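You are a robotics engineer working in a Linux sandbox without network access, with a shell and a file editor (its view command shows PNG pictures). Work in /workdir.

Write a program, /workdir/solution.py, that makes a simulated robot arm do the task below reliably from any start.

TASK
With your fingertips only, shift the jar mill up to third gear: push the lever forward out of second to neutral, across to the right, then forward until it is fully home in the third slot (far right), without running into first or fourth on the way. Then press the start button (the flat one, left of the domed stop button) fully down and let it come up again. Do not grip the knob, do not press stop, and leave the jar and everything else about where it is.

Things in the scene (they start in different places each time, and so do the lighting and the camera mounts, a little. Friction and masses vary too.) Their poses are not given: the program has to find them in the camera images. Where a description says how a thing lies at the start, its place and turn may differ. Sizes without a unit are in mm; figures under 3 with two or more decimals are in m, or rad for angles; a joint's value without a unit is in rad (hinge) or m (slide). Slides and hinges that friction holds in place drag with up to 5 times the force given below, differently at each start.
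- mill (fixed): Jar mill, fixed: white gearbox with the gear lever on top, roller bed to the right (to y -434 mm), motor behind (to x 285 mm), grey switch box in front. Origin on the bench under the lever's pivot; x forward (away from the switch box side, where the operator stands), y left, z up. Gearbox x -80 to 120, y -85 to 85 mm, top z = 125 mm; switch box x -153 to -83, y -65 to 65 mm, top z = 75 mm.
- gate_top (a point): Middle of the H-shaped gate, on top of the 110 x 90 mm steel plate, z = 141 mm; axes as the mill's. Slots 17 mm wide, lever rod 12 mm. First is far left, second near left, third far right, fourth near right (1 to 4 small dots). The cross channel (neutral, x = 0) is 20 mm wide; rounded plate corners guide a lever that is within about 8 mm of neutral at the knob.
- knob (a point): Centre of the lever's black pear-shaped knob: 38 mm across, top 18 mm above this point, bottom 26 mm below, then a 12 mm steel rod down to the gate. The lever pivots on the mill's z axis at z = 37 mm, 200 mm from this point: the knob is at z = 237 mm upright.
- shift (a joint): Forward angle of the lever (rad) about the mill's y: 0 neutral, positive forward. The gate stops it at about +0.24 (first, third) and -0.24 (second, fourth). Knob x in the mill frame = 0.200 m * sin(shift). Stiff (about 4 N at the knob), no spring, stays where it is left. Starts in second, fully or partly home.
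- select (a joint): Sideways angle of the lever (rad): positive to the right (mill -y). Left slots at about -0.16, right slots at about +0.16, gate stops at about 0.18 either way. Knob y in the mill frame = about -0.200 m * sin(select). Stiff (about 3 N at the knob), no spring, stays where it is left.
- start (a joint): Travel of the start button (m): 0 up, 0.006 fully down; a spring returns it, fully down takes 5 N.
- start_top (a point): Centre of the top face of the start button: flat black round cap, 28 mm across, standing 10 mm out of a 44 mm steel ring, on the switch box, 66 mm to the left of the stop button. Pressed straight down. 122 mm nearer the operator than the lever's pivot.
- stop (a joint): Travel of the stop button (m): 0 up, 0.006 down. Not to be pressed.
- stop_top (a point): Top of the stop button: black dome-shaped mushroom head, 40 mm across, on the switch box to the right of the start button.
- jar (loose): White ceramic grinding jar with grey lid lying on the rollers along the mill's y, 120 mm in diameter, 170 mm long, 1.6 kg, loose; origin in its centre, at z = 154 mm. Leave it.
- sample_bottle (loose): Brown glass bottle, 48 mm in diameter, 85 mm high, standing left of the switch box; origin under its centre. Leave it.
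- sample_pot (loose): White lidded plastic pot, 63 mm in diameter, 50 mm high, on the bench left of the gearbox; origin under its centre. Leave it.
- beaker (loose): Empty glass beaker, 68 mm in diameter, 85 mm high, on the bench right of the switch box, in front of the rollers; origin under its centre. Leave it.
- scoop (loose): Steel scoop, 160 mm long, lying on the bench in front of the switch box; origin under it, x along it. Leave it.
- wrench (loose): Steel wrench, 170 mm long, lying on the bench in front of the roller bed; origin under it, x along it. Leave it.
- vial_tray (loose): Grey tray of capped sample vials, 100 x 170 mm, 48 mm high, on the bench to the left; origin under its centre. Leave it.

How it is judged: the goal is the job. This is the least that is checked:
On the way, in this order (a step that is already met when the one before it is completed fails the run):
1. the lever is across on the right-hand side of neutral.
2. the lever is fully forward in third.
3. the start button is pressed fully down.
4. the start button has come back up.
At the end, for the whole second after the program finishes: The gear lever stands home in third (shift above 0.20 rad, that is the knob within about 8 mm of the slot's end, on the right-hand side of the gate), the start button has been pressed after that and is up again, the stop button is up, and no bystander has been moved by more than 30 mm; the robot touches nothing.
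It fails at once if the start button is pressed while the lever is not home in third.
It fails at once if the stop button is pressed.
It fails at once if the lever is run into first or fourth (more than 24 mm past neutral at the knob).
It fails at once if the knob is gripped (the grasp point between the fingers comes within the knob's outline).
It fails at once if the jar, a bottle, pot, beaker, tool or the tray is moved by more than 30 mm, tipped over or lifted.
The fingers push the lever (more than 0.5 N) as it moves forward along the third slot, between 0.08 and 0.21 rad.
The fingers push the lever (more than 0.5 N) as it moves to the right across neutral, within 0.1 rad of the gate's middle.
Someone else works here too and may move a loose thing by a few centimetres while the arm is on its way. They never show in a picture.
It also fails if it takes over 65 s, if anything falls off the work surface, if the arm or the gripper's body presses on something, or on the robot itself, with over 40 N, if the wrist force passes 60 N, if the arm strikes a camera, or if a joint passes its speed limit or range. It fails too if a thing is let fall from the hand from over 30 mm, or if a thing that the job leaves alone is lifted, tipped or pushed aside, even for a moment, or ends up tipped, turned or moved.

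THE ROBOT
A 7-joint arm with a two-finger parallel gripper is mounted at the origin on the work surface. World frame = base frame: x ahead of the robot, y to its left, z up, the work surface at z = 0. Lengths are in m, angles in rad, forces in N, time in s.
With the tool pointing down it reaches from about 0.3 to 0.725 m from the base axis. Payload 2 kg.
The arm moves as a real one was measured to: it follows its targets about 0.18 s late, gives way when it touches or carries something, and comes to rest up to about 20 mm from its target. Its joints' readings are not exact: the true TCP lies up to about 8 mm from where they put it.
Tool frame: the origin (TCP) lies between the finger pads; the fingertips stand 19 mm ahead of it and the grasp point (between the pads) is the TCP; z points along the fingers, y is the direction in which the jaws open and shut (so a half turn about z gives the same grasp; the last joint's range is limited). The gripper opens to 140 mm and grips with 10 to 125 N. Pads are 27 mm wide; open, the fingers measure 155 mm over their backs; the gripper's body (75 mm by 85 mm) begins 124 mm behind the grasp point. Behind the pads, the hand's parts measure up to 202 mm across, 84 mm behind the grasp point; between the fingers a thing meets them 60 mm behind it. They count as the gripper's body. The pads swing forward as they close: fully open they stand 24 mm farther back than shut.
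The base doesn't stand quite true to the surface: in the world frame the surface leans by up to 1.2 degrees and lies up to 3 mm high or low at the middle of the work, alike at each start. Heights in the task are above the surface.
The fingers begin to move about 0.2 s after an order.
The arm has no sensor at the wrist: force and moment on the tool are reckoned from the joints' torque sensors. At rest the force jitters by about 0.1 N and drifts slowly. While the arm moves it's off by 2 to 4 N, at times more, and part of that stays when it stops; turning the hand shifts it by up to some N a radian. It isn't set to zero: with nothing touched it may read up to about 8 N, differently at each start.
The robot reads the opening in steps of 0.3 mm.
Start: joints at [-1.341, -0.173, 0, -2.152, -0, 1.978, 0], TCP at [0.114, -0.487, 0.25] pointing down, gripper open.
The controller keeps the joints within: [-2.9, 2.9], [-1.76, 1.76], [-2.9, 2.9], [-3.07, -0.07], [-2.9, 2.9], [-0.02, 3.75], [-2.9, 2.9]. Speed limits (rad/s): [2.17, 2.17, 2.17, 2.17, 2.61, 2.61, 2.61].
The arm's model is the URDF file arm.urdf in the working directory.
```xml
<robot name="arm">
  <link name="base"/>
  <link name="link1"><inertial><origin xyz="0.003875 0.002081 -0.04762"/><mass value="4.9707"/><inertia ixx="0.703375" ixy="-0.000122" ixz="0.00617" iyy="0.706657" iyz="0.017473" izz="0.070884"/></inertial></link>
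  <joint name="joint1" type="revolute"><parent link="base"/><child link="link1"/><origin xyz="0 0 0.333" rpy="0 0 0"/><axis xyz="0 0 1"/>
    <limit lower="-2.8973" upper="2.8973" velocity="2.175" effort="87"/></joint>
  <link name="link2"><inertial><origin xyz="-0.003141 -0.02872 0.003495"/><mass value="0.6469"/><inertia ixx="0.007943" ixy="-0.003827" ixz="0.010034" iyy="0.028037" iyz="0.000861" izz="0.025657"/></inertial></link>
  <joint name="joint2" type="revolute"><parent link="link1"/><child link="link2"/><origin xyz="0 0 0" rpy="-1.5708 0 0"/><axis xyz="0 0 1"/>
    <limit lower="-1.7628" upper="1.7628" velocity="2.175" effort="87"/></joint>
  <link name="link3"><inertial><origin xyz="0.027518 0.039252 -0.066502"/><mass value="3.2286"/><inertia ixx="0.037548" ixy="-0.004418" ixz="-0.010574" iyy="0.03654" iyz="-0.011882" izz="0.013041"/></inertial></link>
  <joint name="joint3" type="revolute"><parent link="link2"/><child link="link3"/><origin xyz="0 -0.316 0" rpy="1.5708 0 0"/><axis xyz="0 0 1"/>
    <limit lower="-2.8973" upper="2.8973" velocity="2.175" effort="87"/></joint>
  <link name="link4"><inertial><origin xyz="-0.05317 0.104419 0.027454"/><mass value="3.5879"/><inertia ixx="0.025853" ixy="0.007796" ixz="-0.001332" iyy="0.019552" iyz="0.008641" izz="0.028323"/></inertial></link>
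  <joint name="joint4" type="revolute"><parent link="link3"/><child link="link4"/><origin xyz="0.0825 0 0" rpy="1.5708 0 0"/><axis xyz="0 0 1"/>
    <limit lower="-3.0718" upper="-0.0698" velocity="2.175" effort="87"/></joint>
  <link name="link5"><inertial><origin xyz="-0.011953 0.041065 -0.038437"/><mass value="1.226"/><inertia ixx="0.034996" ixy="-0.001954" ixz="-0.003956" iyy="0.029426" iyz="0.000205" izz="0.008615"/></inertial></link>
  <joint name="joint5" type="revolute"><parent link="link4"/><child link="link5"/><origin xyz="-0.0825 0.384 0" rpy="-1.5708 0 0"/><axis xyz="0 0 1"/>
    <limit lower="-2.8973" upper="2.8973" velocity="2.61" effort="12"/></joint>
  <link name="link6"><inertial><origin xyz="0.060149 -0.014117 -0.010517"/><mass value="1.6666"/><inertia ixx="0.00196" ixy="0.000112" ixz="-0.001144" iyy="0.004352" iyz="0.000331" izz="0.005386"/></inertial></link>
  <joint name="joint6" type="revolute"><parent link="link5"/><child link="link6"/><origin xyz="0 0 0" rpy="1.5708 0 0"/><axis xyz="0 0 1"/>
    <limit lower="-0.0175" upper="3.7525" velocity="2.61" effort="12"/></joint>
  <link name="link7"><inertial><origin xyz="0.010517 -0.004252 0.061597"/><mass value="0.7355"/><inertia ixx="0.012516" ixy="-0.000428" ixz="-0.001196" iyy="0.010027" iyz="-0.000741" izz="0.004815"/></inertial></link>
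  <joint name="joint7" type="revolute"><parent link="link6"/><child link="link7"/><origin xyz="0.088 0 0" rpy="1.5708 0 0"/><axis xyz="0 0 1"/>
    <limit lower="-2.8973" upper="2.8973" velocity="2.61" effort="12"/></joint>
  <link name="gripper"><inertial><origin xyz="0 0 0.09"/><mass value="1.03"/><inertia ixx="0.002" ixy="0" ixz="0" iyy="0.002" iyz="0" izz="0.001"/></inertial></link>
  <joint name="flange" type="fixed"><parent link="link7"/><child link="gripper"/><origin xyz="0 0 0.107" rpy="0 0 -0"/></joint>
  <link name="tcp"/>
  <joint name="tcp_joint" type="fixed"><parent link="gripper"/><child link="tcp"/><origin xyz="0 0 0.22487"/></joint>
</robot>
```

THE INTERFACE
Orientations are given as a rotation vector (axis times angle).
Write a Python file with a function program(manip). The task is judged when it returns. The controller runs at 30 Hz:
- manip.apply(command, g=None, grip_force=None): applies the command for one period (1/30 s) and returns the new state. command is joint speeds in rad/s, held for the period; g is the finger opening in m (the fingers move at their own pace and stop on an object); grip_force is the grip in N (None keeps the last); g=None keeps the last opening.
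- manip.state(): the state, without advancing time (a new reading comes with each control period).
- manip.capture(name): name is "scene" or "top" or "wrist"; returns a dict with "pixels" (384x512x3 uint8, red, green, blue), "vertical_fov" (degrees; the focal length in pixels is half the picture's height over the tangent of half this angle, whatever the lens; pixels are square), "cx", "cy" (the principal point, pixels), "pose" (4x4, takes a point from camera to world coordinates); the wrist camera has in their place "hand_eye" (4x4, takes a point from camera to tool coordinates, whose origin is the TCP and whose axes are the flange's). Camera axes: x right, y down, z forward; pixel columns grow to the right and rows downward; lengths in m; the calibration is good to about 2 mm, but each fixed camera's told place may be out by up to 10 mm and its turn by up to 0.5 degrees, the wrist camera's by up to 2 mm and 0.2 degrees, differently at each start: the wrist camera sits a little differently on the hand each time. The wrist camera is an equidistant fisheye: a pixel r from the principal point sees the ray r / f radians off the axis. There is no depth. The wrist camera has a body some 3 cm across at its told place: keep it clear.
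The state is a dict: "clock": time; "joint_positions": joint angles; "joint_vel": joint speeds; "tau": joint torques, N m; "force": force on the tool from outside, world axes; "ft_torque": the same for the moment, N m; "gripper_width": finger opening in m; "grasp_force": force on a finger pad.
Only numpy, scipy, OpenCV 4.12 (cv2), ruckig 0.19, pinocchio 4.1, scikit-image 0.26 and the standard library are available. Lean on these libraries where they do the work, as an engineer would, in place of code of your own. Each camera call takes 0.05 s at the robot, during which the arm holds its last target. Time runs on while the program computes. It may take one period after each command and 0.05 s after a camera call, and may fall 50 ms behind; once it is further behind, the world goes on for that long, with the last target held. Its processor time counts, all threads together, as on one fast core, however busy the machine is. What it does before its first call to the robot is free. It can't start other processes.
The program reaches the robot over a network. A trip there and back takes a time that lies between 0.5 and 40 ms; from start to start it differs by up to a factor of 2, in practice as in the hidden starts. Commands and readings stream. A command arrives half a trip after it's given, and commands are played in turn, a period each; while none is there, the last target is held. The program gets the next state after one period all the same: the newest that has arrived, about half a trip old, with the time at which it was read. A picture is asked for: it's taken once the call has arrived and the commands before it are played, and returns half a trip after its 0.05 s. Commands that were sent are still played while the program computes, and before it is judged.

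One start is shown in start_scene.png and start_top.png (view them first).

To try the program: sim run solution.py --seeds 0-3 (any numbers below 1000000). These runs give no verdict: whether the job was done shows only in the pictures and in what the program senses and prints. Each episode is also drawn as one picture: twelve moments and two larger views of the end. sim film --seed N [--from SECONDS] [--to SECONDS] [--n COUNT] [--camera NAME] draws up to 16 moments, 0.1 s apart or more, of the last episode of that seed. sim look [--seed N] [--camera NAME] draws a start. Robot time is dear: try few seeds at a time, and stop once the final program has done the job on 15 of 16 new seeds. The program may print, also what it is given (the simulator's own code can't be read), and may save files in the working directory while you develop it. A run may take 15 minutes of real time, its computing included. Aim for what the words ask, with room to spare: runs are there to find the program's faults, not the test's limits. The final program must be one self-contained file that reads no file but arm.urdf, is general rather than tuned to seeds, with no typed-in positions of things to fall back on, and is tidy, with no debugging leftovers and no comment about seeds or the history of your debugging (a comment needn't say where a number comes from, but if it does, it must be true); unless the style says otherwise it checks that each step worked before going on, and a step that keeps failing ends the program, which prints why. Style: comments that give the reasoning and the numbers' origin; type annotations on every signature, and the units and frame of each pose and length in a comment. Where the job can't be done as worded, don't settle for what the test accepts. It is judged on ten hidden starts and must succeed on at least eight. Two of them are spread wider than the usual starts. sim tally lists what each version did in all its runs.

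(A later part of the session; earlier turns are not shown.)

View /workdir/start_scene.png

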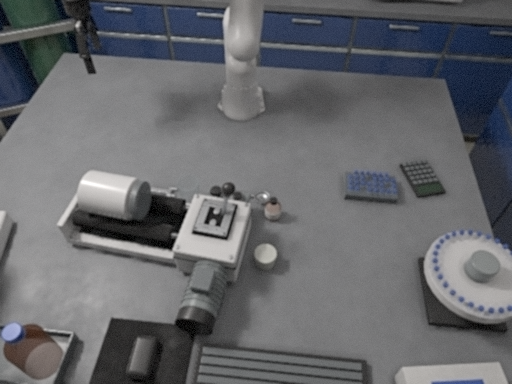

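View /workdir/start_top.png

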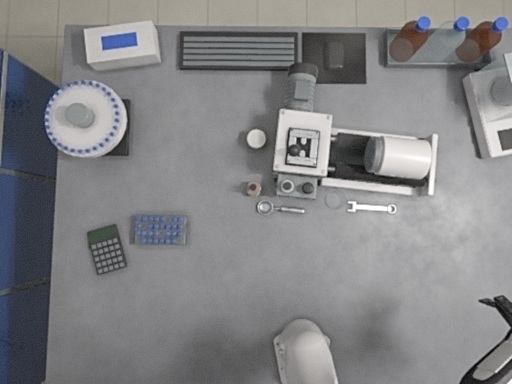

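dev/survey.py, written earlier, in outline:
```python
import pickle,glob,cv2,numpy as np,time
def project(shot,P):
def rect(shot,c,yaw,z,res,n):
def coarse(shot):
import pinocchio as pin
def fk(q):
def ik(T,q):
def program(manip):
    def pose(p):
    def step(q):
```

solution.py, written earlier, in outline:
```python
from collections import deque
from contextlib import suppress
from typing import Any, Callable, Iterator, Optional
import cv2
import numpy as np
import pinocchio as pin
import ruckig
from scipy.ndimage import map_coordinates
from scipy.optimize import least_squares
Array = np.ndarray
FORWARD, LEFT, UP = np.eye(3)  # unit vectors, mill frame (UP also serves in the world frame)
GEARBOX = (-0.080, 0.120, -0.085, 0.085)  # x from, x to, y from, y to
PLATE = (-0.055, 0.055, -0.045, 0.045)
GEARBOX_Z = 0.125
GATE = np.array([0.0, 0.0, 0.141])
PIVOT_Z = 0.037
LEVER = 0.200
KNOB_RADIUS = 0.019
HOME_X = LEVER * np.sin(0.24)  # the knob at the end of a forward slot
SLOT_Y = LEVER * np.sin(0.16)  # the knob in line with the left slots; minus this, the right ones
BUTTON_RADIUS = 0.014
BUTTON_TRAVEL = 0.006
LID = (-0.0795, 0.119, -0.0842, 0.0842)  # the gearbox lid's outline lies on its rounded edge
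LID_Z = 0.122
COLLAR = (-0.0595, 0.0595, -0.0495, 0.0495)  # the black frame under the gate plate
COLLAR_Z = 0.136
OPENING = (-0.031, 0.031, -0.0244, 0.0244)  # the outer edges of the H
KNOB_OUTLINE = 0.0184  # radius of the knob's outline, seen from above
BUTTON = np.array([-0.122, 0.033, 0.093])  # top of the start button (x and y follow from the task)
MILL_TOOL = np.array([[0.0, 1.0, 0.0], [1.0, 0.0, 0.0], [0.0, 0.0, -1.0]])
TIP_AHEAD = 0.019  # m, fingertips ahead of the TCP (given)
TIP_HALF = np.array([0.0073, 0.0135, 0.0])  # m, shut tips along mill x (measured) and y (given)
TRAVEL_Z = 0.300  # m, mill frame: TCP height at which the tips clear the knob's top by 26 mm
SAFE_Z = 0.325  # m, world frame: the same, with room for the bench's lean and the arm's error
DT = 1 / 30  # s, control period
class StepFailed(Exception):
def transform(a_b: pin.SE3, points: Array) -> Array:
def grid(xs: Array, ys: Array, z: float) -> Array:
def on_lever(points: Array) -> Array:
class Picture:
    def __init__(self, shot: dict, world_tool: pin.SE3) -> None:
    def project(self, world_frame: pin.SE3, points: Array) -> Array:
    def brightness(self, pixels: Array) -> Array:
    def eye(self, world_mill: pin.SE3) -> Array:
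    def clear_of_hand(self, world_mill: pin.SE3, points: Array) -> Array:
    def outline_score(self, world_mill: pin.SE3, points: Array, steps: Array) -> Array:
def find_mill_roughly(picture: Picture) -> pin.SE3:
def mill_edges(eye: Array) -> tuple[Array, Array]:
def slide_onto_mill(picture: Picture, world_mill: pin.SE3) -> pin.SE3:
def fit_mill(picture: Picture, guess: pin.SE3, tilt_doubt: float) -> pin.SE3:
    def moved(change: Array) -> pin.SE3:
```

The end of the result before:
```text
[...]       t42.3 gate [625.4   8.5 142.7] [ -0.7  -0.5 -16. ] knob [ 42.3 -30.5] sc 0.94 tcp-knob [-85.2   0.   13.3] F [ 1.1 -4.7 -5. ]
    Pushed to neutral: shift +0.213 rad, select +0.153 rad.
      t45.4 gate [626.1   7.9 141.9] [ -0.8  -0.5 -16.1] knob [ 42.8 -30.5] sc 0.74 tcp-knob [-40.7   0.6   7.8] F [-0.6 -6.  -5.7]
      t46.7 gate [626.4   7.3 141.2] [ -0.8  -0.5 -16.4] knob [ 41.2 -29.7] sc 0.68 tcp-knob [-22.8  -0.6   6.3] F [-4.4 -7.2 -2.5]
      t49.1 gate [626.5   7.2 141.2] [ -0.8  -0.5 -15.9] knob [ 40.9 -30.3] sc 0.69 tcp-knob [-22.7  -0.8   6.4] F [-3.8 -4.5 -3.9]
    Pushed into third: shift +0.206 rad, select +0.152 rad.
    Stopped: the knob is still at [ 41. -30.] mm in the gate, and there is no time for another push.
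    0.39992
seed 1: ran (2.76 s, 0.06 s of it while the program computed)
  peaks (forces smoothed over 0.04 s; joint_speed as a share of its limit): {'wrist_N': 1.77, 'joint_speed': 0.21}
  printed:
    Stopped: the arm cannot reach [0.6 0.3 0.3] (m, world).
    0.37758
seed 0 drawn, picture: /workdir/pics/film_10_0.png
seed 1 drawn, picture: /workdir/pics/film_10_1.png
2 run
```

```bash
cd /workdir; cat > dev/show.py <<'E'
import sys,pickle; sys.path.insert(0,'.')
from solution import *
sys.path.insert(0,'dev'); from survey import fk
d=pickle.load(open(f'data/r_{sys.argv[1]}.pkl','rb'))
S=[s for s in d['shots'] if s['name']=='wrist']; ims=[]
for i in map(int,sys.argv[2:]):
    s=S[i]; p=Picture(s['shot'],pin.SE3(fk(s['state']['joint_positions'])))
    x0,y0,n,k=90,70,250,2
    im=cv2.resize(s['shot']['pixels'][y0:y0+n,x0:x0+n,::-1],None,fx=k,fy=k,interpolation=cv2.INTER_CUBIC)
    if 'W' in s:
        W=pin.SE3(s['W']); P=mill_edges(p.eye(W))[0]; P=P[p.clear_of_hand(W,P)]
        for Q,c in ((P,(0,255,0)),(s['knob']+KNOB_OUTLINE*circle(s['knob']-p.eye(W)),(0,0,255))):
            for u in p.project(W,Q): cv2.circle(im,tuple(int(v) for v in np.round((u-[x0,y0]+.5)*k-.5)),1,c,-1)
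    cv2.putText(im,"%d t%.1f"%(i,s['state']['clock']),(5,20),0,.6,(0,255,255),2); ims.append(im)
while len(ims)%3: ims.append(ims[0]*0)
cv2.imwrite('pics/s.png',np.vstack([np.hstack(ims[i:i+3]) for i in range(0,len(ims),3)]))
E
cat > dev/trace.py <<'E'
import sys,pickle; sys.path.insert(0,'dev'); from survey import *
np.set_printoptions(precision=1,suppress=True,linewidth=200,sign=' ',floatmode='fixed')
d=pickle.load(open(f'data/r_{sys.argv[1]}.pkl','rb')); t0,t1,st=float(sys.argv[2]),float(sys.argv[3]),int(sys.argv[4])
W=[s['W'] for s in d['shots'] if 'W' in s and s['state']['clock']<t1][-1]; Wi=np.linalg.inv(W)
q=d['shots'][0]['state']['joint_positions'].copy(); R0=np.array([[0,1,0],[1,0,0],[0,0,-1.]])
for i,(c,s) in enumerate(d['log']):
    q=q+c/30
    if t0<s['clock']<t1 and i%st==0:
        a=Wi@fk(q); b=Wi@fk(s['joint_positions'])
        print('%.2f'%s['clock'],'cmd',a[:3,3]*1e3,'meas',b[:3,3]*1e3,'rot',np.degrees(pin.log3(b[:3,:3]@R0)),'F',s['force']@W[:3,:3],'dq',np.round((q-s['joint_positions'])*1e3).astype(int),'w%.1f'%(s['gripper_width']*1e3),'%.0f'%s['grasp_force'])
E
python3 dev/show.py 0.39992 1 2 3 7 10 14; python3 dev/trace.py 0.39992 5.5 12.5 4; python3 dev/trace.py 0.39992 19 22 4;python3 dev/trace.py 0.39992 25 31 4
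```

View /workdir/pics/s.png

```text
5.51 cmd [-69.5  24.1 293.0] meas [-68.3  27.3 302.2] rot [-0.0 -0.0 -1.2] F [ 0.3 -5.8 -3.6] dq [-16 -26  20 -60 -16  54 -18] w0.0 0
5.64 cmd [-67.7  25.2 275.5] meas [-70.2  28.2 297.3] rot [ 0.1 -0.2 -0.9] F [-1.0 -5.8 -2.2] dq [-16  -7  17 -68 -16  77 -18] w0.0 0
5.78 cmd [-65.7  26.0 255.4] meas [-70.0  29.2 284.8] rot [ 0.2 -0.4 -0.7] F [-1.1 -5.4 -1.8] dq [-16   9  15 -67 -16  87 -18] w0.0 0
5.91 cmd [-63.7  26.6 241.3] meas [-69.7  29.6 266.2] rot [ 0.2 -0.3 -0.5] F [-0.4 -5.8 -2.0] dq [-16  17  14 -45 -16  71 -17] w0.0 0
6.04 cmd [-61.7  27.1 236.9] meas [-69.0  29.9 247.2] rot [ 0.1 -0.1 -0.4] F [-1.4 -5.0 -3.2] dq [-16  11  13 -15 -15  39 -16] w0.0 0
6.17 cmd [-59.8  27.5 236.9] meas [-67.7  30.1 235.7] rot [-0.1  0.2 -0.3] F [-0.8 -4.2 -3.9] dq [-14   2  12   1 -15  18 -15] w0.0 0
6.31 cmd [-58.4  27.8 238.4] meas [-66.5  30.2 232.8] rot [-0.1  0.3 -0.3] F [-0.6 -4.7 -4.0] dq [-13  -1  11   8 -14  10 -14] w0.0 0
6.44 cmd [-57.1  28.1 240.2] meas [-65.9  30.2 233.4] rot [-0.0  0.2 -0.3] F [-0.8 -4.8 -4.0] dq [-12   1  10  14 -14   5 -14] w0.0 0
6.58 cmd [-56.1  28.4 241.8] meas [-64.6  30.6 234.9] rot [ 0.0 -0.0 -0.3] F [-1.2 -4.9 -4.5] dq [-11   3   9  18 -14   0 -14] w0.0 0
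6.71 cmd [-55.5  28.5 242.9] meas [-63.0  31.3 236.8] rot [ 0.1 -0.2 -0.3] F [-1.4 -4.2 -4.9] dq [-11   5   8  19 -13  -4 -14] w0.0 0
6.91 cmd [-55.3  28.4 243.4] meas [-61.2  31.9 239.1] rot [ 0.2 -0.5 -0.3] F [-2.5 -4.3 -5.1] dq [-10   6   7  18 -13  -8 -20] w0.0 0
7.04 cmd [-53.1  28.3 243.6] meas [-60.7  32.1 239.8] rot [ 0.2 -0.6 -0.2] F [-2.6 -4.7 -5.5] dq [-10  15   5  29 -13 -14 -19] w0.0 0
7.17 cmd [-49.4  28.2 243.9] meas [-59.7  32.2 240.4] rot [ 0.3 -0.6 -0.1] F [-3.0 -4.3 -5.0] dq [-11  27   4  45 -13 -23 -20] w0.0 0
7.31 cmd [-45.4  28.0 243.9] meas [-56.4  32.4 241.1] rot [ 0.3 -0.8 -0.0] F [-2.1 -4.8 -5.2] dq [-11  36   3  56 -13 -32 -20] w0.0 0
7.44 cmd [-41.5  27.7 244.0] meas [-51.4  32.7 241.1] rot [ 0.4 -0.9 -0.0] F [-1.7 -5.7 -5.0] dq [-10  39   2  62 -12 -42 -20] w0.0 0
7.58 cmd [-37.9  27.5 244.1] meas [-47.4  32.5 240.7] rot [ 0.3 -0.7 -0.0] F [-2.5 -4.3 -3.1] dq [ -9  39   1  65 -12 -45 -20] w-0.0 1
7.71 cmd [-33.8  27.3 244.4] meas [-46.6  32.4 240.9] rot [ 0.1 -0.2  0.0] F [-3.2 -3.5 -3.9] dq [-10  41   0  66 -12 -37 -21] w-0.0 1
7.84 cmd [-29.0  27.1 244.8] meas [-45.5  32.5 241.1] rot [-0.1  0.3  0.0] F [-4.1 -3.4 -3.3] dq [-12  43  -1  68 -11 -28 -23] w-0.0 2
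7.97 cmd [-23.4  27.0 245.1] meas [-44.1  32.3 241.4] rot [-0.3  0.7  0.1] F [-5.6 -3.6 -3.1] dq [-13  46  -2  71 -11 -18 -25] w-0.0 2
8.11 cmd [-18.9  26.9 245.3] meas [-42.3  32.3 241.7] rot [-0.4  1.0  0.1] F [-6.3 -2.9 -2.7] dq [-14  45  -3  67 -11  -5 -26] w-0.0 3
8.24 cmd [-16.1  26.8 245.4] meas [-38.5  32.4 242.3] rot [-0.4  1.0  0.1] F [-7.1 -4.4 -1.4] dq [-13  38  -4  55 -11   3 -25] w-0.0 3
8.38 cmd [-14.0  26.7 245.4] meas [-34.8  32.1 242.8] rot [-0.3  0.8  0.0] F [-7.3 -4.9 -0.9] dq [-11  33  -5  47 -10   8 -24] w-0.0 3
8.51 cmd [-12.7  26.7 245.2] meas [-32.6  31.9 243.1] rot [-0.3  0.7  0.0] F [-7.1 -4.1 -0.9] dq [ -9  29  -6  40 -10  12 -23] w-0.0 3
8.64 cmd [-11.9  26.8 245.0] meas [-31.6  32.0 243.2] rot [-0.2  0.7  0.0] F [-7.4 -4.6 -0.9] dq [ -8  26  -7  35 -10  17 -23] w-0.0 3
8.84 cmd [-10.3  26.8 244.8] meas [-31.2  31.9 243.3] rot [-0.2  0.6  0.0] F [-7.3 -4.4 -1.0] dq [ -7  27  -8  35  -9  21 -25] w-0.0 3
8.97 cmd [ -8.1  26.8 244.5] meas [-31.1  31.9 243.3] rot [-0.2  0.6  0.0] F [-7.3 -4.7 -0.9] dq [ -7  31  -9  38  -9  24 -25] w-0.0 3
9.11 cmd [ -5.7  26.9 244.3] meas [-30.2  31.8 243.4] rot [-0.2  0.6  0.0] F [-7.8 -5.1 -1.1] dq [ -7  33 -10  40  -9  27 -26] w-0.0 3
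9.24 cmd [ -3.2  26.9 244.0] meas [-28.6  31.7 243.6] rot [-0.2  0.5  0.0] F [-7.9 -4.9 -0.3] dq [ -7  35 -11  41  -9  29 -26] w-0.0 3
9.38 cmd [ -0.8  27.0 243.6] meas [-26.6  31.7 243.8] rot [-0.2  0.4  0.0] F [-7.2 -4.2 -0.1] dq [ -7  36 -11  41  -8  31 -26] w-0.0 3
9.51 cmd [   1.5   27.0  243.2] meas [-24.4  31.6 243.9] rot [-0.1  0.3  0.0] F [-7.0 -4.7 -0.8] dq [ -7  37 -11  40  -8  32 -26] w-0.0 3
9.64 cmd [   3.7   27.1  242.7] meas [-22.1  31.6 244.1] rot [-0.1  0.2  0.0] F [-7.3 -5.4 -0.1] dq [ -7  37 -11  40  -8  33 -26] w-0.0 3
9.78 cmd [   5.5   27.2  242.2] meas [-19.8  31.6 244.2] rot [-0.1  0.2  0.0] F [-7.2 -6.3  0.1] dq [ -7  37 -10  38  -7  33 -26] w-0.0 3
9.91 cmd [   5.9   27.4  241.7] meas [-17.6  31.6 244.3] rot [-0.0  0.1  0.0] F [-6.9 -6.2  1.5] dq [ -6  33 -10  32  -7  35 -25] w-0.0 3
10.04 cmd [   5.9   27.5  241.2] meas [-16.1  31.7 244.3] rot [-0.0  0.0 -0.0] F [-7.4 -6.6  1.6] dq [ -5  30 -10  26  -7  36 -24] w-0.0 3
10.18 cmd [   5.6   27.6  240.7] meas [-15.6  31.7 244.3] rot [-0.0 -0.0 -0.0] F [-6.9 -6.2  1.9] dq [ -5  29 -10  23  -7  38 -24] w-0.0 3
10.38 cmd [   5.1   27.8  240.2] meas [-15.5  31.7 244.3] rot [-0.0 -0.0 -0.0] F [-6.9 -6.2  2.1] dq [ -5  27 -10  20  -7  40 -21] w-0.0 3
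10.51 cmd [   0.4   28.0  239.8] meas [-15.5  31.8 244.3] rot [-0.0 -0.0 -0.0] F [-6.9 -6.2  2.0] dq [ -2  14 -10   0  -6  46 -18] w-0.0 3
10.64 cmd [ -7.3  28.4 239.4] meas [-15.5  31.7 244.3] rot [-0.0 -0.0 -0.0] F [-6.9 -6.3  2.0] dq [  3  -9 -10 -32  -6  55 -13] w-0.0 3
10.78 cmd [-11.2  28.6 239.0] meas [-16.2  31.5 243.3] rot [-0.1  0.1 -0.0] F [-6.0 -5.9  2.5] dq [  5 -20 -10 -46  -6  59 -10] w-0.0 2
10.91 cmd [-14.6  28.8 239.0] meas [-17.2  31.2 240.8] rot [-0.0  0.1  0.0] F [-4.1 -5.4  2.0] dq [  7 -27 -10 -49  -6  55  -7] w-0.0 2
11.04 cmd [-18.1  29.2 239.6] meas [-18.1  31.0 238.6] rot [ 0.0 -0.1  0.0] F [-2.8 -5.6  0.2] dq [  9 -33 -10 -50  -6  47  -4] w-0.0 1
11.18 cmd [-21.4  29.5 240.7] meas [-19.2  30.9 237.5] rot [ 0.1 -0.2  0.0] F [-2.0 -6.2 -1.4] dq [ 11 -36 -10 -47  -6  38  -1] w-0.0 1
11.31 cmd [-24.4  29.9 242.0] meas [-20.3  30.9 237.3] rot [ 0.1 -0.4  0.1] F [-1.2 -6.5 -3.0] dq [ 13 -37 -10 -44  -6  28   2] w-0.0 0
11.51 cmd [-26.9  30.2 243.2] meas [-22.2  30.9 237.7] rot [ 0.2 -0.5  0.1] F [-0.7 -6.3 -4.2] dq [ 14 -35 -10 -37  -6  19   6] w-0.0 0
11.70 cmd [-29.0  30.5 244.5] meas [-23.9  31.4 238.9] rot [ 0.2 -0.6  0.2] F [-0.3 -6.1 -4.4] dq [ 14 -33 -10 -33  -6  14   6] w-0.0 0
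11.83 cmd [-30.7  30.6 250.3] meas [-24.9  31.9 239.9] rot [ 0.2 -0.6  0.3] F [ 0.2 -6.1 -5.0] dq [ 14 -34 -10 -20  -5  -3   9] w-0.0 0
11.97 cmd [-32.2  30.6 265.7] meas [-25.0  32.7 242.2] rot [ 0.3 -0.8  0.4] F [ 0.5 -5.6 -6.1] dq [ 14 -37 -10  11  -5 -44  12] w-0.0 0
12.10 cmd [-33.8  30.4 286.1] meas [-25.6  33.0 249.4] rot [ 0.4 -1.1  0.4] F [ 0.0 -5.8 -6.7] dq [ 14 -32 -10  54  -5 -93  14] w-0.0 0
12.23 cmd [-35.1  30.1 302.9] meas [-28.7  32.1 266.0] rot [ 0.3 -1.0  0.4] F [-0.7 -5.1 -5.7] dq [  14  -18   -9   72   -5 -100   15] w-0.0 0
12.37 cmd [-35.7  30.1 309.7] meas [-30.9  31.4 287.5] rot [ 0.3 -0.9  0.3] F [-1.9 -4.8 -2.9] dq [ 13  -3  -9  55  -4 -72  16] w-0.0 0
19.07 cmd [  4.9 -25.9 238.8] meas [  5.4  -2.9 241.6] rot [ 0.3  0.2 -0.0] F [ 0.0 -1.8 -1.8] dq [-12 -24  -6 -42 -37  20 -20] w-0.0 2
19.20 cmd [  5.1 -26.2 239.1] meas [  5.4  -3.6 241.6] rot [ 0.3  0.2 -0.0] F [-0.3 -0.1 -1.6] dq [-11 -24  -7 -40 -38  20 -19] w-0.0 3
19.39 cmd [  5.4 -26.5 239.5] meas [  5.5  -3.6 241.6] rot [ 0.3  0.2 -0.0] F [-0.4 -0.3 -2.0] dq [-10 -24  -7 -39 -40  19 -21] w-0.0 3
19.52 cmd [  5.6 -28.1 239.8] meas [  5.5  -3.6 241.6] rot [ 0.3  0.2  0.0] F [-0.2 -0.2 -2.1] dq [-11 -25  -8 -40 -41  19 -22] w-0.0 3
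19.66 cmd [  5.8 -29.2 240.1] meas [  5.4  -3.7 241.6] rot [ 0.3  0.2  0.1] F [-0.3  0.7 -1.9] dq [-12 -26  -8 -40 -42  19 -22] w-0.0 3
19.79 cmd [  6.0 -29.8 240.4] meas [  5.4  -3.7 241.6] rot [ 0.3  0.1  0.2] F [-0.3  0.8 -2.0] dq [-12 -25  -9 -39 -43  18 -21] w-0.0 3
19.93 cmd [  6.2 -30.7 240.7] meas [  5.4  -3.7 241.6] rot [ 0.3  0.1  0.2] F [-0.2  1.0 -2.2] dq [-12 -26 -10 -39 -44  18 -21] w-0.0 3
20.06 cmd [  6.5 -31.5 241.0] meas [  5.4  -3.8 241.6] rot [ 0.3  0.1  0.2] F [-0.2  1.3 -2.2] dq [-12 -26 -10 -39 -46  17 -21] w-0.0 3
20.25 cmd [  6.6 -33.2 241.3] meas [  5.5  -3.8 241.6] rot [ 0.3  0.1  0.2] F [-0.4  1.6 -2.4] dq [-14 -27 -11 -39 -47  17 -18] w-0.0 3
20.38 cmd [  6.8 -34.9 241.6] meas [  5.5  -3.9 241.6] rot [ 0.3  0.1  0.2] F [-0.3  1.9 -2.5] dq [-15 -28 -11 -40 -48  17 -19] w-0.0 4
20.52 cmd [  7.0 -36.0 241.9] meas [  5.5  -4.0 241.6] rot [ 0.3  0.1  0.2] F [-0.2  2.4 -2.8] dq [-16 -28 -12 -39 -49  16 -18] w-0.0 4
20.65 cmd [  7.2 -37.2 242.2] meas [  5.5  -4.0 241.7] rot [ 0.3  0.1  0.2] F [-0.1  3.0 -3.0] dq [-17 -28 -13 -39 -50  15 -18] w-0.0 4
20.78 cmd [  7.4 -38.4 242.5] meas [  5.5  -4.1 241.7] rot [ 0.3  0.1  0.2] F [-0.3  3.4 -3.2] dq [-17 -29 -13 -39 -51  14 -18] w-0.0 4
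20.92 cmd [  7.7 -38.1 242.8] meas [  5.5  -4.2 241.7] rot [ 0.3  0.1  0.2] F [-0.5  3.8 -3.3] dq [-16 -28 -14 -36 -52  13 -15] w-0.0 4
21.05 cmd [  8.3 -32.4 243.2] meas [  5.5  -4.2 241.7] rot [ 0.3  0.1  0.2] F [-0.4  3.8 -3.3] dq [ -6 -22 -14 -27 -54  10  -4] w-0.0 4
21.18 cmd [  8.8 -27.8 243.5] meas [  5.5  -3.9 241.7] rot [ 0.3  0.1  0.2] F [-0.3  2.3 -3.1] dq [  2 -16 -15 -19 -55   7   5] w-0.0 4
21.32 cmd [  9.1 -26.2 243.8] meas [  5.4  -3.8 241.7] rot [ 0.1  0.0  0.4] F [-0.5  1.8 -3.6] dq [  3 -14 -16 -16 -53   5   9] w-0.0 3
21.45 cmd [  9.5 -23.9 244.1] meas [  5.4  -3.6 241.7] rot [-0.1 -0.0  0.5] F [-0.4  1.4 -3.9] dq [  6 -11 -16 -11 -49   3  15] w-0.0 3
21.58 cmd [  9.9 -21.6 244.4] meas [  5.4  -3.5 241.7] rot [-0.2 -0.1  0.5] F [-0.1  0.7 -4.7] dq [  8  -8 -17  -6 -45   1  19] w-0.0 3
21.72 cmd [ 10.2 -19.3 244.7] meas [  5.3  -3.3 241.7] rot [-0.4 -0.1  0.4] F [ 0.0 -0.0 -5.3] dq [ 10  -5 -17  -1 -41  -1  19] w-0.0 2
21.91 cmd [ 10.6 -17.0 245.1] meas [  5.2  -2.7 241.8] rot [-0.5 -0.2  0.2] F [ 0.3 -0.8 -4.7] dq [ 11  -2 -18   5 -37  -3  15] w-0.0 2
25.03 cmd [-28.7 -25.5 245.0] meas [-35.1 -30.4 242.5] rot [ 0.2 -0.6 -0.1] F [-2.0 -6.2 -4.3] dq [-21  20  17  31  20 -10 -28] w0.0 0
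25.17 cmd [-24.8 -25.4 244.5] meas [-33.7 -30.1 242.5] rot [ 0.2 -0.7  0.1] F [-2.4 -5.8 -4.4] dq [-22  31  16  46  20 -17 -26] w0.0 0
25.30 cmd [-20.8 -25.4 244.1] meas [-30.2 -29.8 242.2] rot [ 0.2 -0.7  0.2] F [-3.2 -5.7 -3.9] dq [-22  38  16  55  20 -25 -26] w0.0 0
25.43 cmd [-17.0 -25.4 243.7] meas [-25.3 -29.6 241.5] rot [ 0.3 -0.8  0.2] F [-2.0 -5.2 -3.2] dq [-22  39  16  60  20 -34 -26] w0.0 0
25.57 cmd [-13.5 -25.5 243.5] meas [-20.2 -29.4 240.5] rot [ 0.3 -0.8  0.2] F [-3.2 -6.2 -2.0] dq [-22  39  16  63  19 -41 -25] w-0.0 1
25.70 cmd [ -9.8 -25.5 243.4] meas [-19.3 -29.4 240.5] rot [ 0.2 -0.3  0.2] F [-4.4 -6.1 -1.4] dq [-22  41  16  64  18 -34 -25] w-0.0 1
25.83 cmd [ -5.3 -25.5 243.1] meas [-18.4 -29.4 240.5] rot [ 0.1  0.2  0.2] F [-5.5 -6.0 -0.5] dq [-22  45  15  67  17 -26 -25] w-0.0 2
25.97 cmd [  0.0 -25.6 242.8] meas [-17.1 -29.5 240.6] rot [ 0.0  0.6  0.2] F [-6.6 -6.5  0.3] dq [-23  49  15  70  15 -16 -26] w-0.0 2
26.10 cmd [  6.0 -25.6 242.4] meas [-15.3 -29.5 240.7] rot [-0.0  0.9  0.2] F [-7.3 -6.1  0.9] dq [-23  53  14  74  14  -6 -26] w-0.0 3
26.23 cmd [ 12.4 -25.6 241.9] meas [-11.1 -29.5 240.8] rot [-0.0  0.9  0.2] F [-7.7 -6.8 -0.5] dq [-23  56  14  76  13  -2 -26] w-0.0 3
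26.37 cmd [ 18.4 -25.6 241.3] meas [ -5.1 -29.5 240.7] rot [ 0.1  0.7  0.2] F [-7.8 -7.3 -1.2] dq [-22  58  14  77  12  -2 -25] w-0.0 3
26.50 cmd [ 23.9 -25.5 240.7] meas [  1.2 -29.6 240.5] rot [ 0.1  0.5  0.2] F [-8.4 -7.7 -0.2] dq [-21  57  13  77  11  -3 -24] w-0.0 3
26.63 cmd [ 28.8 -25.5 240.0] meas [  7.4 -29.5 240.1] rot [ 0.2  0.2  0.1] F [-7.9 -8.0 -1.5] dq [-19  56  13  76  10  -5 -24] w-0.0 2
26.77 cmd [ 31.7 -25.4 239.6] meas [ 12.9 -29.4 239.6] rot [ 0.2  0.1  0.1] F [-6.9 -8.0 -1.4] dq [-17  50  12  68   9  -5 -22] w-0.0 2
26.90 cmd [ 31.8 -25.3 239.5] meas [ 17.3 -29.4 239.0] rot [ 0.2  0.1  0.1] F [-6.9 -8.8 -0.9] dq [-15  38  12  52   8  -3 -20] w-0.0 2
27.03 cmd [ 31.5 -25.2 239.5] meas [ 19.7 -29.2 238.7] rot [ 0.2  0.0  0.1] F [-6.9 -8.0 -0.4] dq [-13  30  12  42   7  -1 -19] w-0.0 3
27.17 cmd [ 30.9 -25.1 239.5] meas [ 19.6 -29.3 238.7] rot [ 0.2  0.1  0.1] F [-6.5 -7.7 -1.2] dq [-12  26  11  37   6   2 -19] w-0.0 2
27.30 cmd [ 30.2 -25.0 239.6] meas [ 19.6 -29.3 238.7] rot [ 0.2  0.1  0.1] F [-6.4 -7.6 -1.5] dq [-11  24  11  34   5   3 -18] w-0.0 2
27.50 cmd [ 30.1 -24.9 239.6] meas [ 19.6 -29.3 238.7] rot [ 0.2  0.1  0.1] F [-6.4 -7.6 -1.4] dq [-10  24  11  33   4   3  -8] w-0.0 2
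27.63 cmd [ 31.1 -24.9 239.6] meas [ 19.6 -29.3 238.7] rot [ 0.2  0.1  0.1] F [-6.4 -7.6 -1.4] dq [-9 26 10 37  3  2 -7] w-0.0 2
27.77 cmd [ 32.2 -24.8 239.6] meas [ 19.6 -29.3 238.7] rot [ 0.2  0.1  0.1] F [-6.4 -7.6 -1.4] dq [-9 30 10 42  2  1 -5] w-0.0 2
27.90 cmd [ 33.8 -24.8 239.6] meas [ 19.7 -29.3 238.7] rot [ 0.2  0.1  0.1] F [-6.8 -7.7 -1.5] dq [-9 35 10 49  1 -1 -3] w-0.0 2
28.03 cmd [ 35.7 -24.8 239.6] meas [ 19.8 -29.2 238.7] rot [ 0.2  0.2  0.1] F [-7.4 -7.9 -1.2] dq [-9 39  9 54  0 -1 -1] w-0.0 3
28.17 cmd [ 38.1 -24.8 239.6] meas [ 19.9 -29.2 238.8] rot [ 0.1  0.3  0.1] F [-7.9 -7.7 -1.2] dq [-9 43  9 59 -1  2  1] w-0.0 3
28.30 cmd [ 39.8 -24.7 239.6] meas [ 20.1 -29.2 238.8] rot [ 0.1  0.5  0.1] F [-8.8 -7.9 -1.0] dq [-8 42  8 58 -2  8  3] w-0.0 3
28.43 cmd [ 41.3 -24.7 239.6] meas [ 20.2 -29.2 238.8] rot [ 0.1  0.7  0.1] F [-9.1 -8.1 -0.5] dq [-8 41  8 54 -3 15  6] w-0.0 4
28.57 cmd [ 42.9 -24.7 239.6] meas [ 20.3 -29.1 238.8] rot [ 0.0  0.8  0.1] F [-9.3 -8.4 -0.5] dq [-8 41  8 53 -4 21  8] w-0.0 4
28.70 cmd [ 44.5 -24.7 239.7] meas [ 20.4 -29.1 238.8] rot [ 0.0  0.8  0.1] F [-9.8 -8.1 -0.4] dq [-8 41  7 53 -4 26 10] w-0.0 4
28.83 cmd [ 44.5 -24.6 239.8] meas [ 20.5 -29.1 238.8] rot [ 0.0  0.8  0.1] F [-10.3  -8.0  -0.4] dq [-7 37  7 47 -5 32 12] w-0.0 4
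28.97 cmd [ 39.3 -24.5 240.0] meas [ 20.5 -29.1 238.8] rot [ 0.0  0.8 -0.0] F [-10.3  -8.2  -0.1] dq [-4 17  7 17 -6 44 16] w-0.0 4
29.10 cmd [ 35.2 -24.3 240.3] meas [ 20.5 -29.1 238.8] rot [ 0.0  0.8 -0.2] F [-10.3  -8.3  -0.1] dq [-2  0  6 -8 -7 56 17] w-0.0 4
29.23 cmd [ 33.9 -24.3 240.4] meas [ 20.3 -29.1 238.8] rot [ 0.0  0.8 -0.3] F [-8.8 -8.0 -0.4] dq [  0  -8   6 -19  -8  63  16] w-0.0 4
29.37 cmd [ 31.9 -24.2 240.5] meas [ 20.0 -29.1 238.8] rot [ 0.0  0.8 -0.4] F [-6.9 -7.7 -1.1] dq [  1 -17   5 -33  -9  71  17] w-0.0 3
29.50 cmd [ 29.8 -24.1 240.6] meas [ 20.0 -29.1 238.8] rot [ 0.1  0.6 -0.4] F [-6.5 -7.9 -1.1] dq [  3 -24   5 -42 -10  74  17] w-0.0 3
29.63 cmd [ 27.8 -24.1 240.6] meas [ 19.8 -28.9 238.8] rot [ 0.2  0.3 -0.5] F [-6.0 -8.0 -1.9] dq [  4 -26   4 -44 -11  71  17] w-0.0 2
29.83 cmd [ 25.8 -24.1 240.8] meas [ 19.2 -28.6 238.8] rot [ 0.3 -0.2 -0.5] F [-4.7 -7.5 -2.2] dq [  5 -21   4 -35 -13  58  12] w-0.0 2
29.97 cmd [ 24.1 -24.3 245.8] meas [ 18.7 -28.5 238.9] rot [ 0.3 -0.4 -0.4] F [-4.3 -7.4 -2.3] dq [  7 -23   3 -24 -13  40  12] w-0.0 2
30.10 cmd [ 22.6 -24.5 260.8] meas [ 18.0 -28.2 239.4] rot [ 0.3 -0.4 -0.4] F [-3.2 -7.7 -6.2] dq [  8 -28   3   7 -14   1  11] w-0.0 1
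30.23 cmd [ 21.3 -24.9 282.0] meas [ 18.2 -27.2 242.0] rot [ 0.4 -0.6 -0.3] F [-3.4 -6.3 -8.5] dq [  8 -31   3  51 -15 -53  10] w-0.0 2
30.37 cmd [ 19.5 -25.7 301.7] meas [ 17.6 -25.4 254.1] rot [ 0.5 -0.9 -0.1] F [-1.5 -5.2 -8.9] dq [  6 -24   2  83 -16 -87   9] w-0.0 0
30.50 cmd [ 17.3 -27.2 311.9] meas [ 21.3 -23.3 279.8] rot [ 0.7 -1.9 -0.0] F [ 0.3 -4.6 -4.8] dq [  3 -12   2  66 -17 -83   8] w-0.0 0
30.63 cmd [ 14.8 -28.8 313.8] meas [ 20.9 -23.6 302.3] rot [ 0.8 -2.4 -0.1] F [-0.6 -5.1 -3.5] dq [  2   1   1  37 -18 -58   8] w-0.0 0
30.77 cmd [  9.9 -30.2 311.9] meas [ 18.3 -24.5 311.1] rot [ 0.8 -2.1 -0.1] F [-0.6 -4.9 -2.6] dq [  3   0   1  10 -19 -38   8] w-0.0 0
30.90 cmd [  2.6 -31.5 309.0] meas [ 14.6 -25.5 310.4] rot [ 0.6 -1.4 -0.1] F [ 0.3 -5.3 -1.7] dq [  5 -15   0 -18 -19 -23   9] w-0.0 0
```

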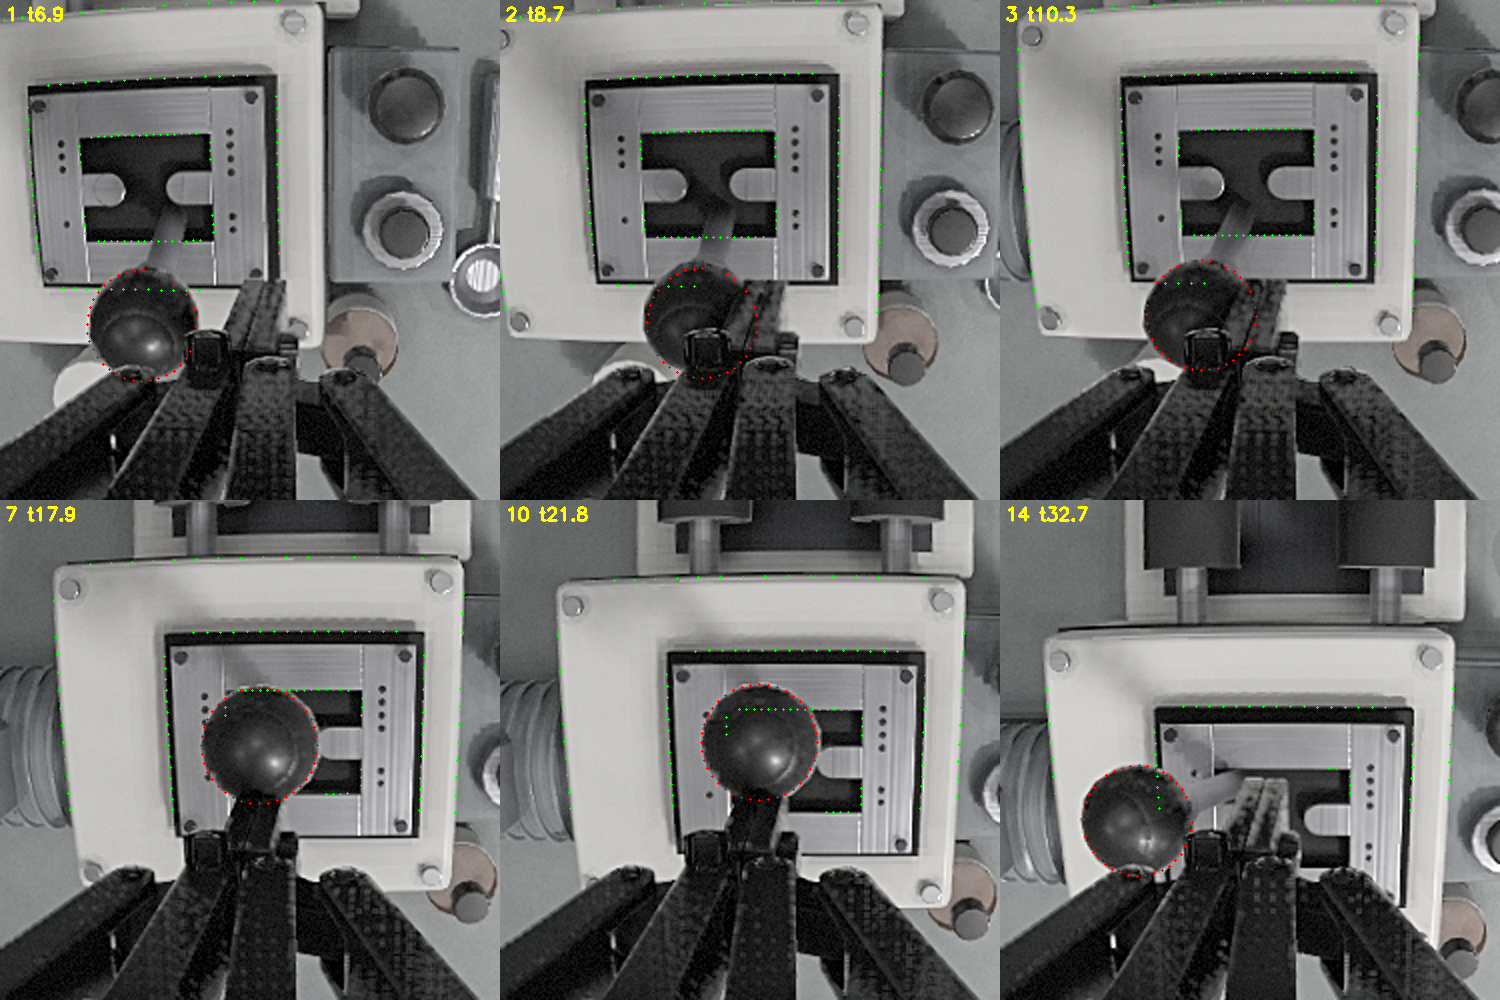

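```bash
cd /workdir; cat > dev/zoom.py <<'E'
import sys,pickle; sys.path.insert(0,'.')
from solution import *
sys.path.insert(0,'dev'); from survey import fk
d=pickle.load(open(f'data/r_{sys.argv[1]}.pkl','rb'))
S=[s for s in d['shots'] if s['name']=='wrist']; ims=[]
for i in map(int,sys.argv[2:]):
    s=S[i]; T=pin.SE3(fk(s['state']['joint_positions'])); p=Picture(s['shot'],T); W=pin.SE3(s['W']); kn=s['knob']
    piv=PIVOT_Z*UP; g=piv+(kn-piv)*.104/(kn[2]-PIVOT_Z)
    c=(p.project(W,kn)*.65+p.project(W,g)*.35).astype(int); n,k=128,4; x0,y0=np.maximum(c-n//2,0)
    im=cv2.resize(s['shot']['pixels'][y0:y0+n,x0:x0+n,::-1],None,fx=k,fy=k,interpolation=cv2.INTER_CUBIC); im=(255*(im/255.)**.6).astype(np.uint8)
    tip=transform(W.inverse()*T,np.array([[x,y,z] for x in (-.0135,) for y in (-.0073,.0073) for z in np.linspace(.019,-.03,8)]))
    for Q,c in ((g+.006*circle(UP)[::2],(0,255,0)),(kn+KNOB_OUTLINE*circle(kn-p.eye(W)),(0,0,255)),(tip,(255,255,0))):
        for u in p.project(W,Q): cv2.circle(im,tuple(int(v) for v in np.round((u-[x0,y0]+.5)*k-.5)),1,c,-1)
    cv2.putText(im,"%d t%.1f"%(i,s['state']['clock']),(5,20),0,.6,(0,255,255),2); ims.append(im)
while len(ims)%3: ims.append(ims[0]*0)
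cv2.imwrite('pics/s.png',np.vstack([np.hstack(ims[i:i+3]) for i in range(0,len(ims),3)]))
E
python3 dev/zoom.py 0.39992 1 3 5 8 11 17
```

View /workdir/pics/s.png

View /workdir/pics/film_10_0.png

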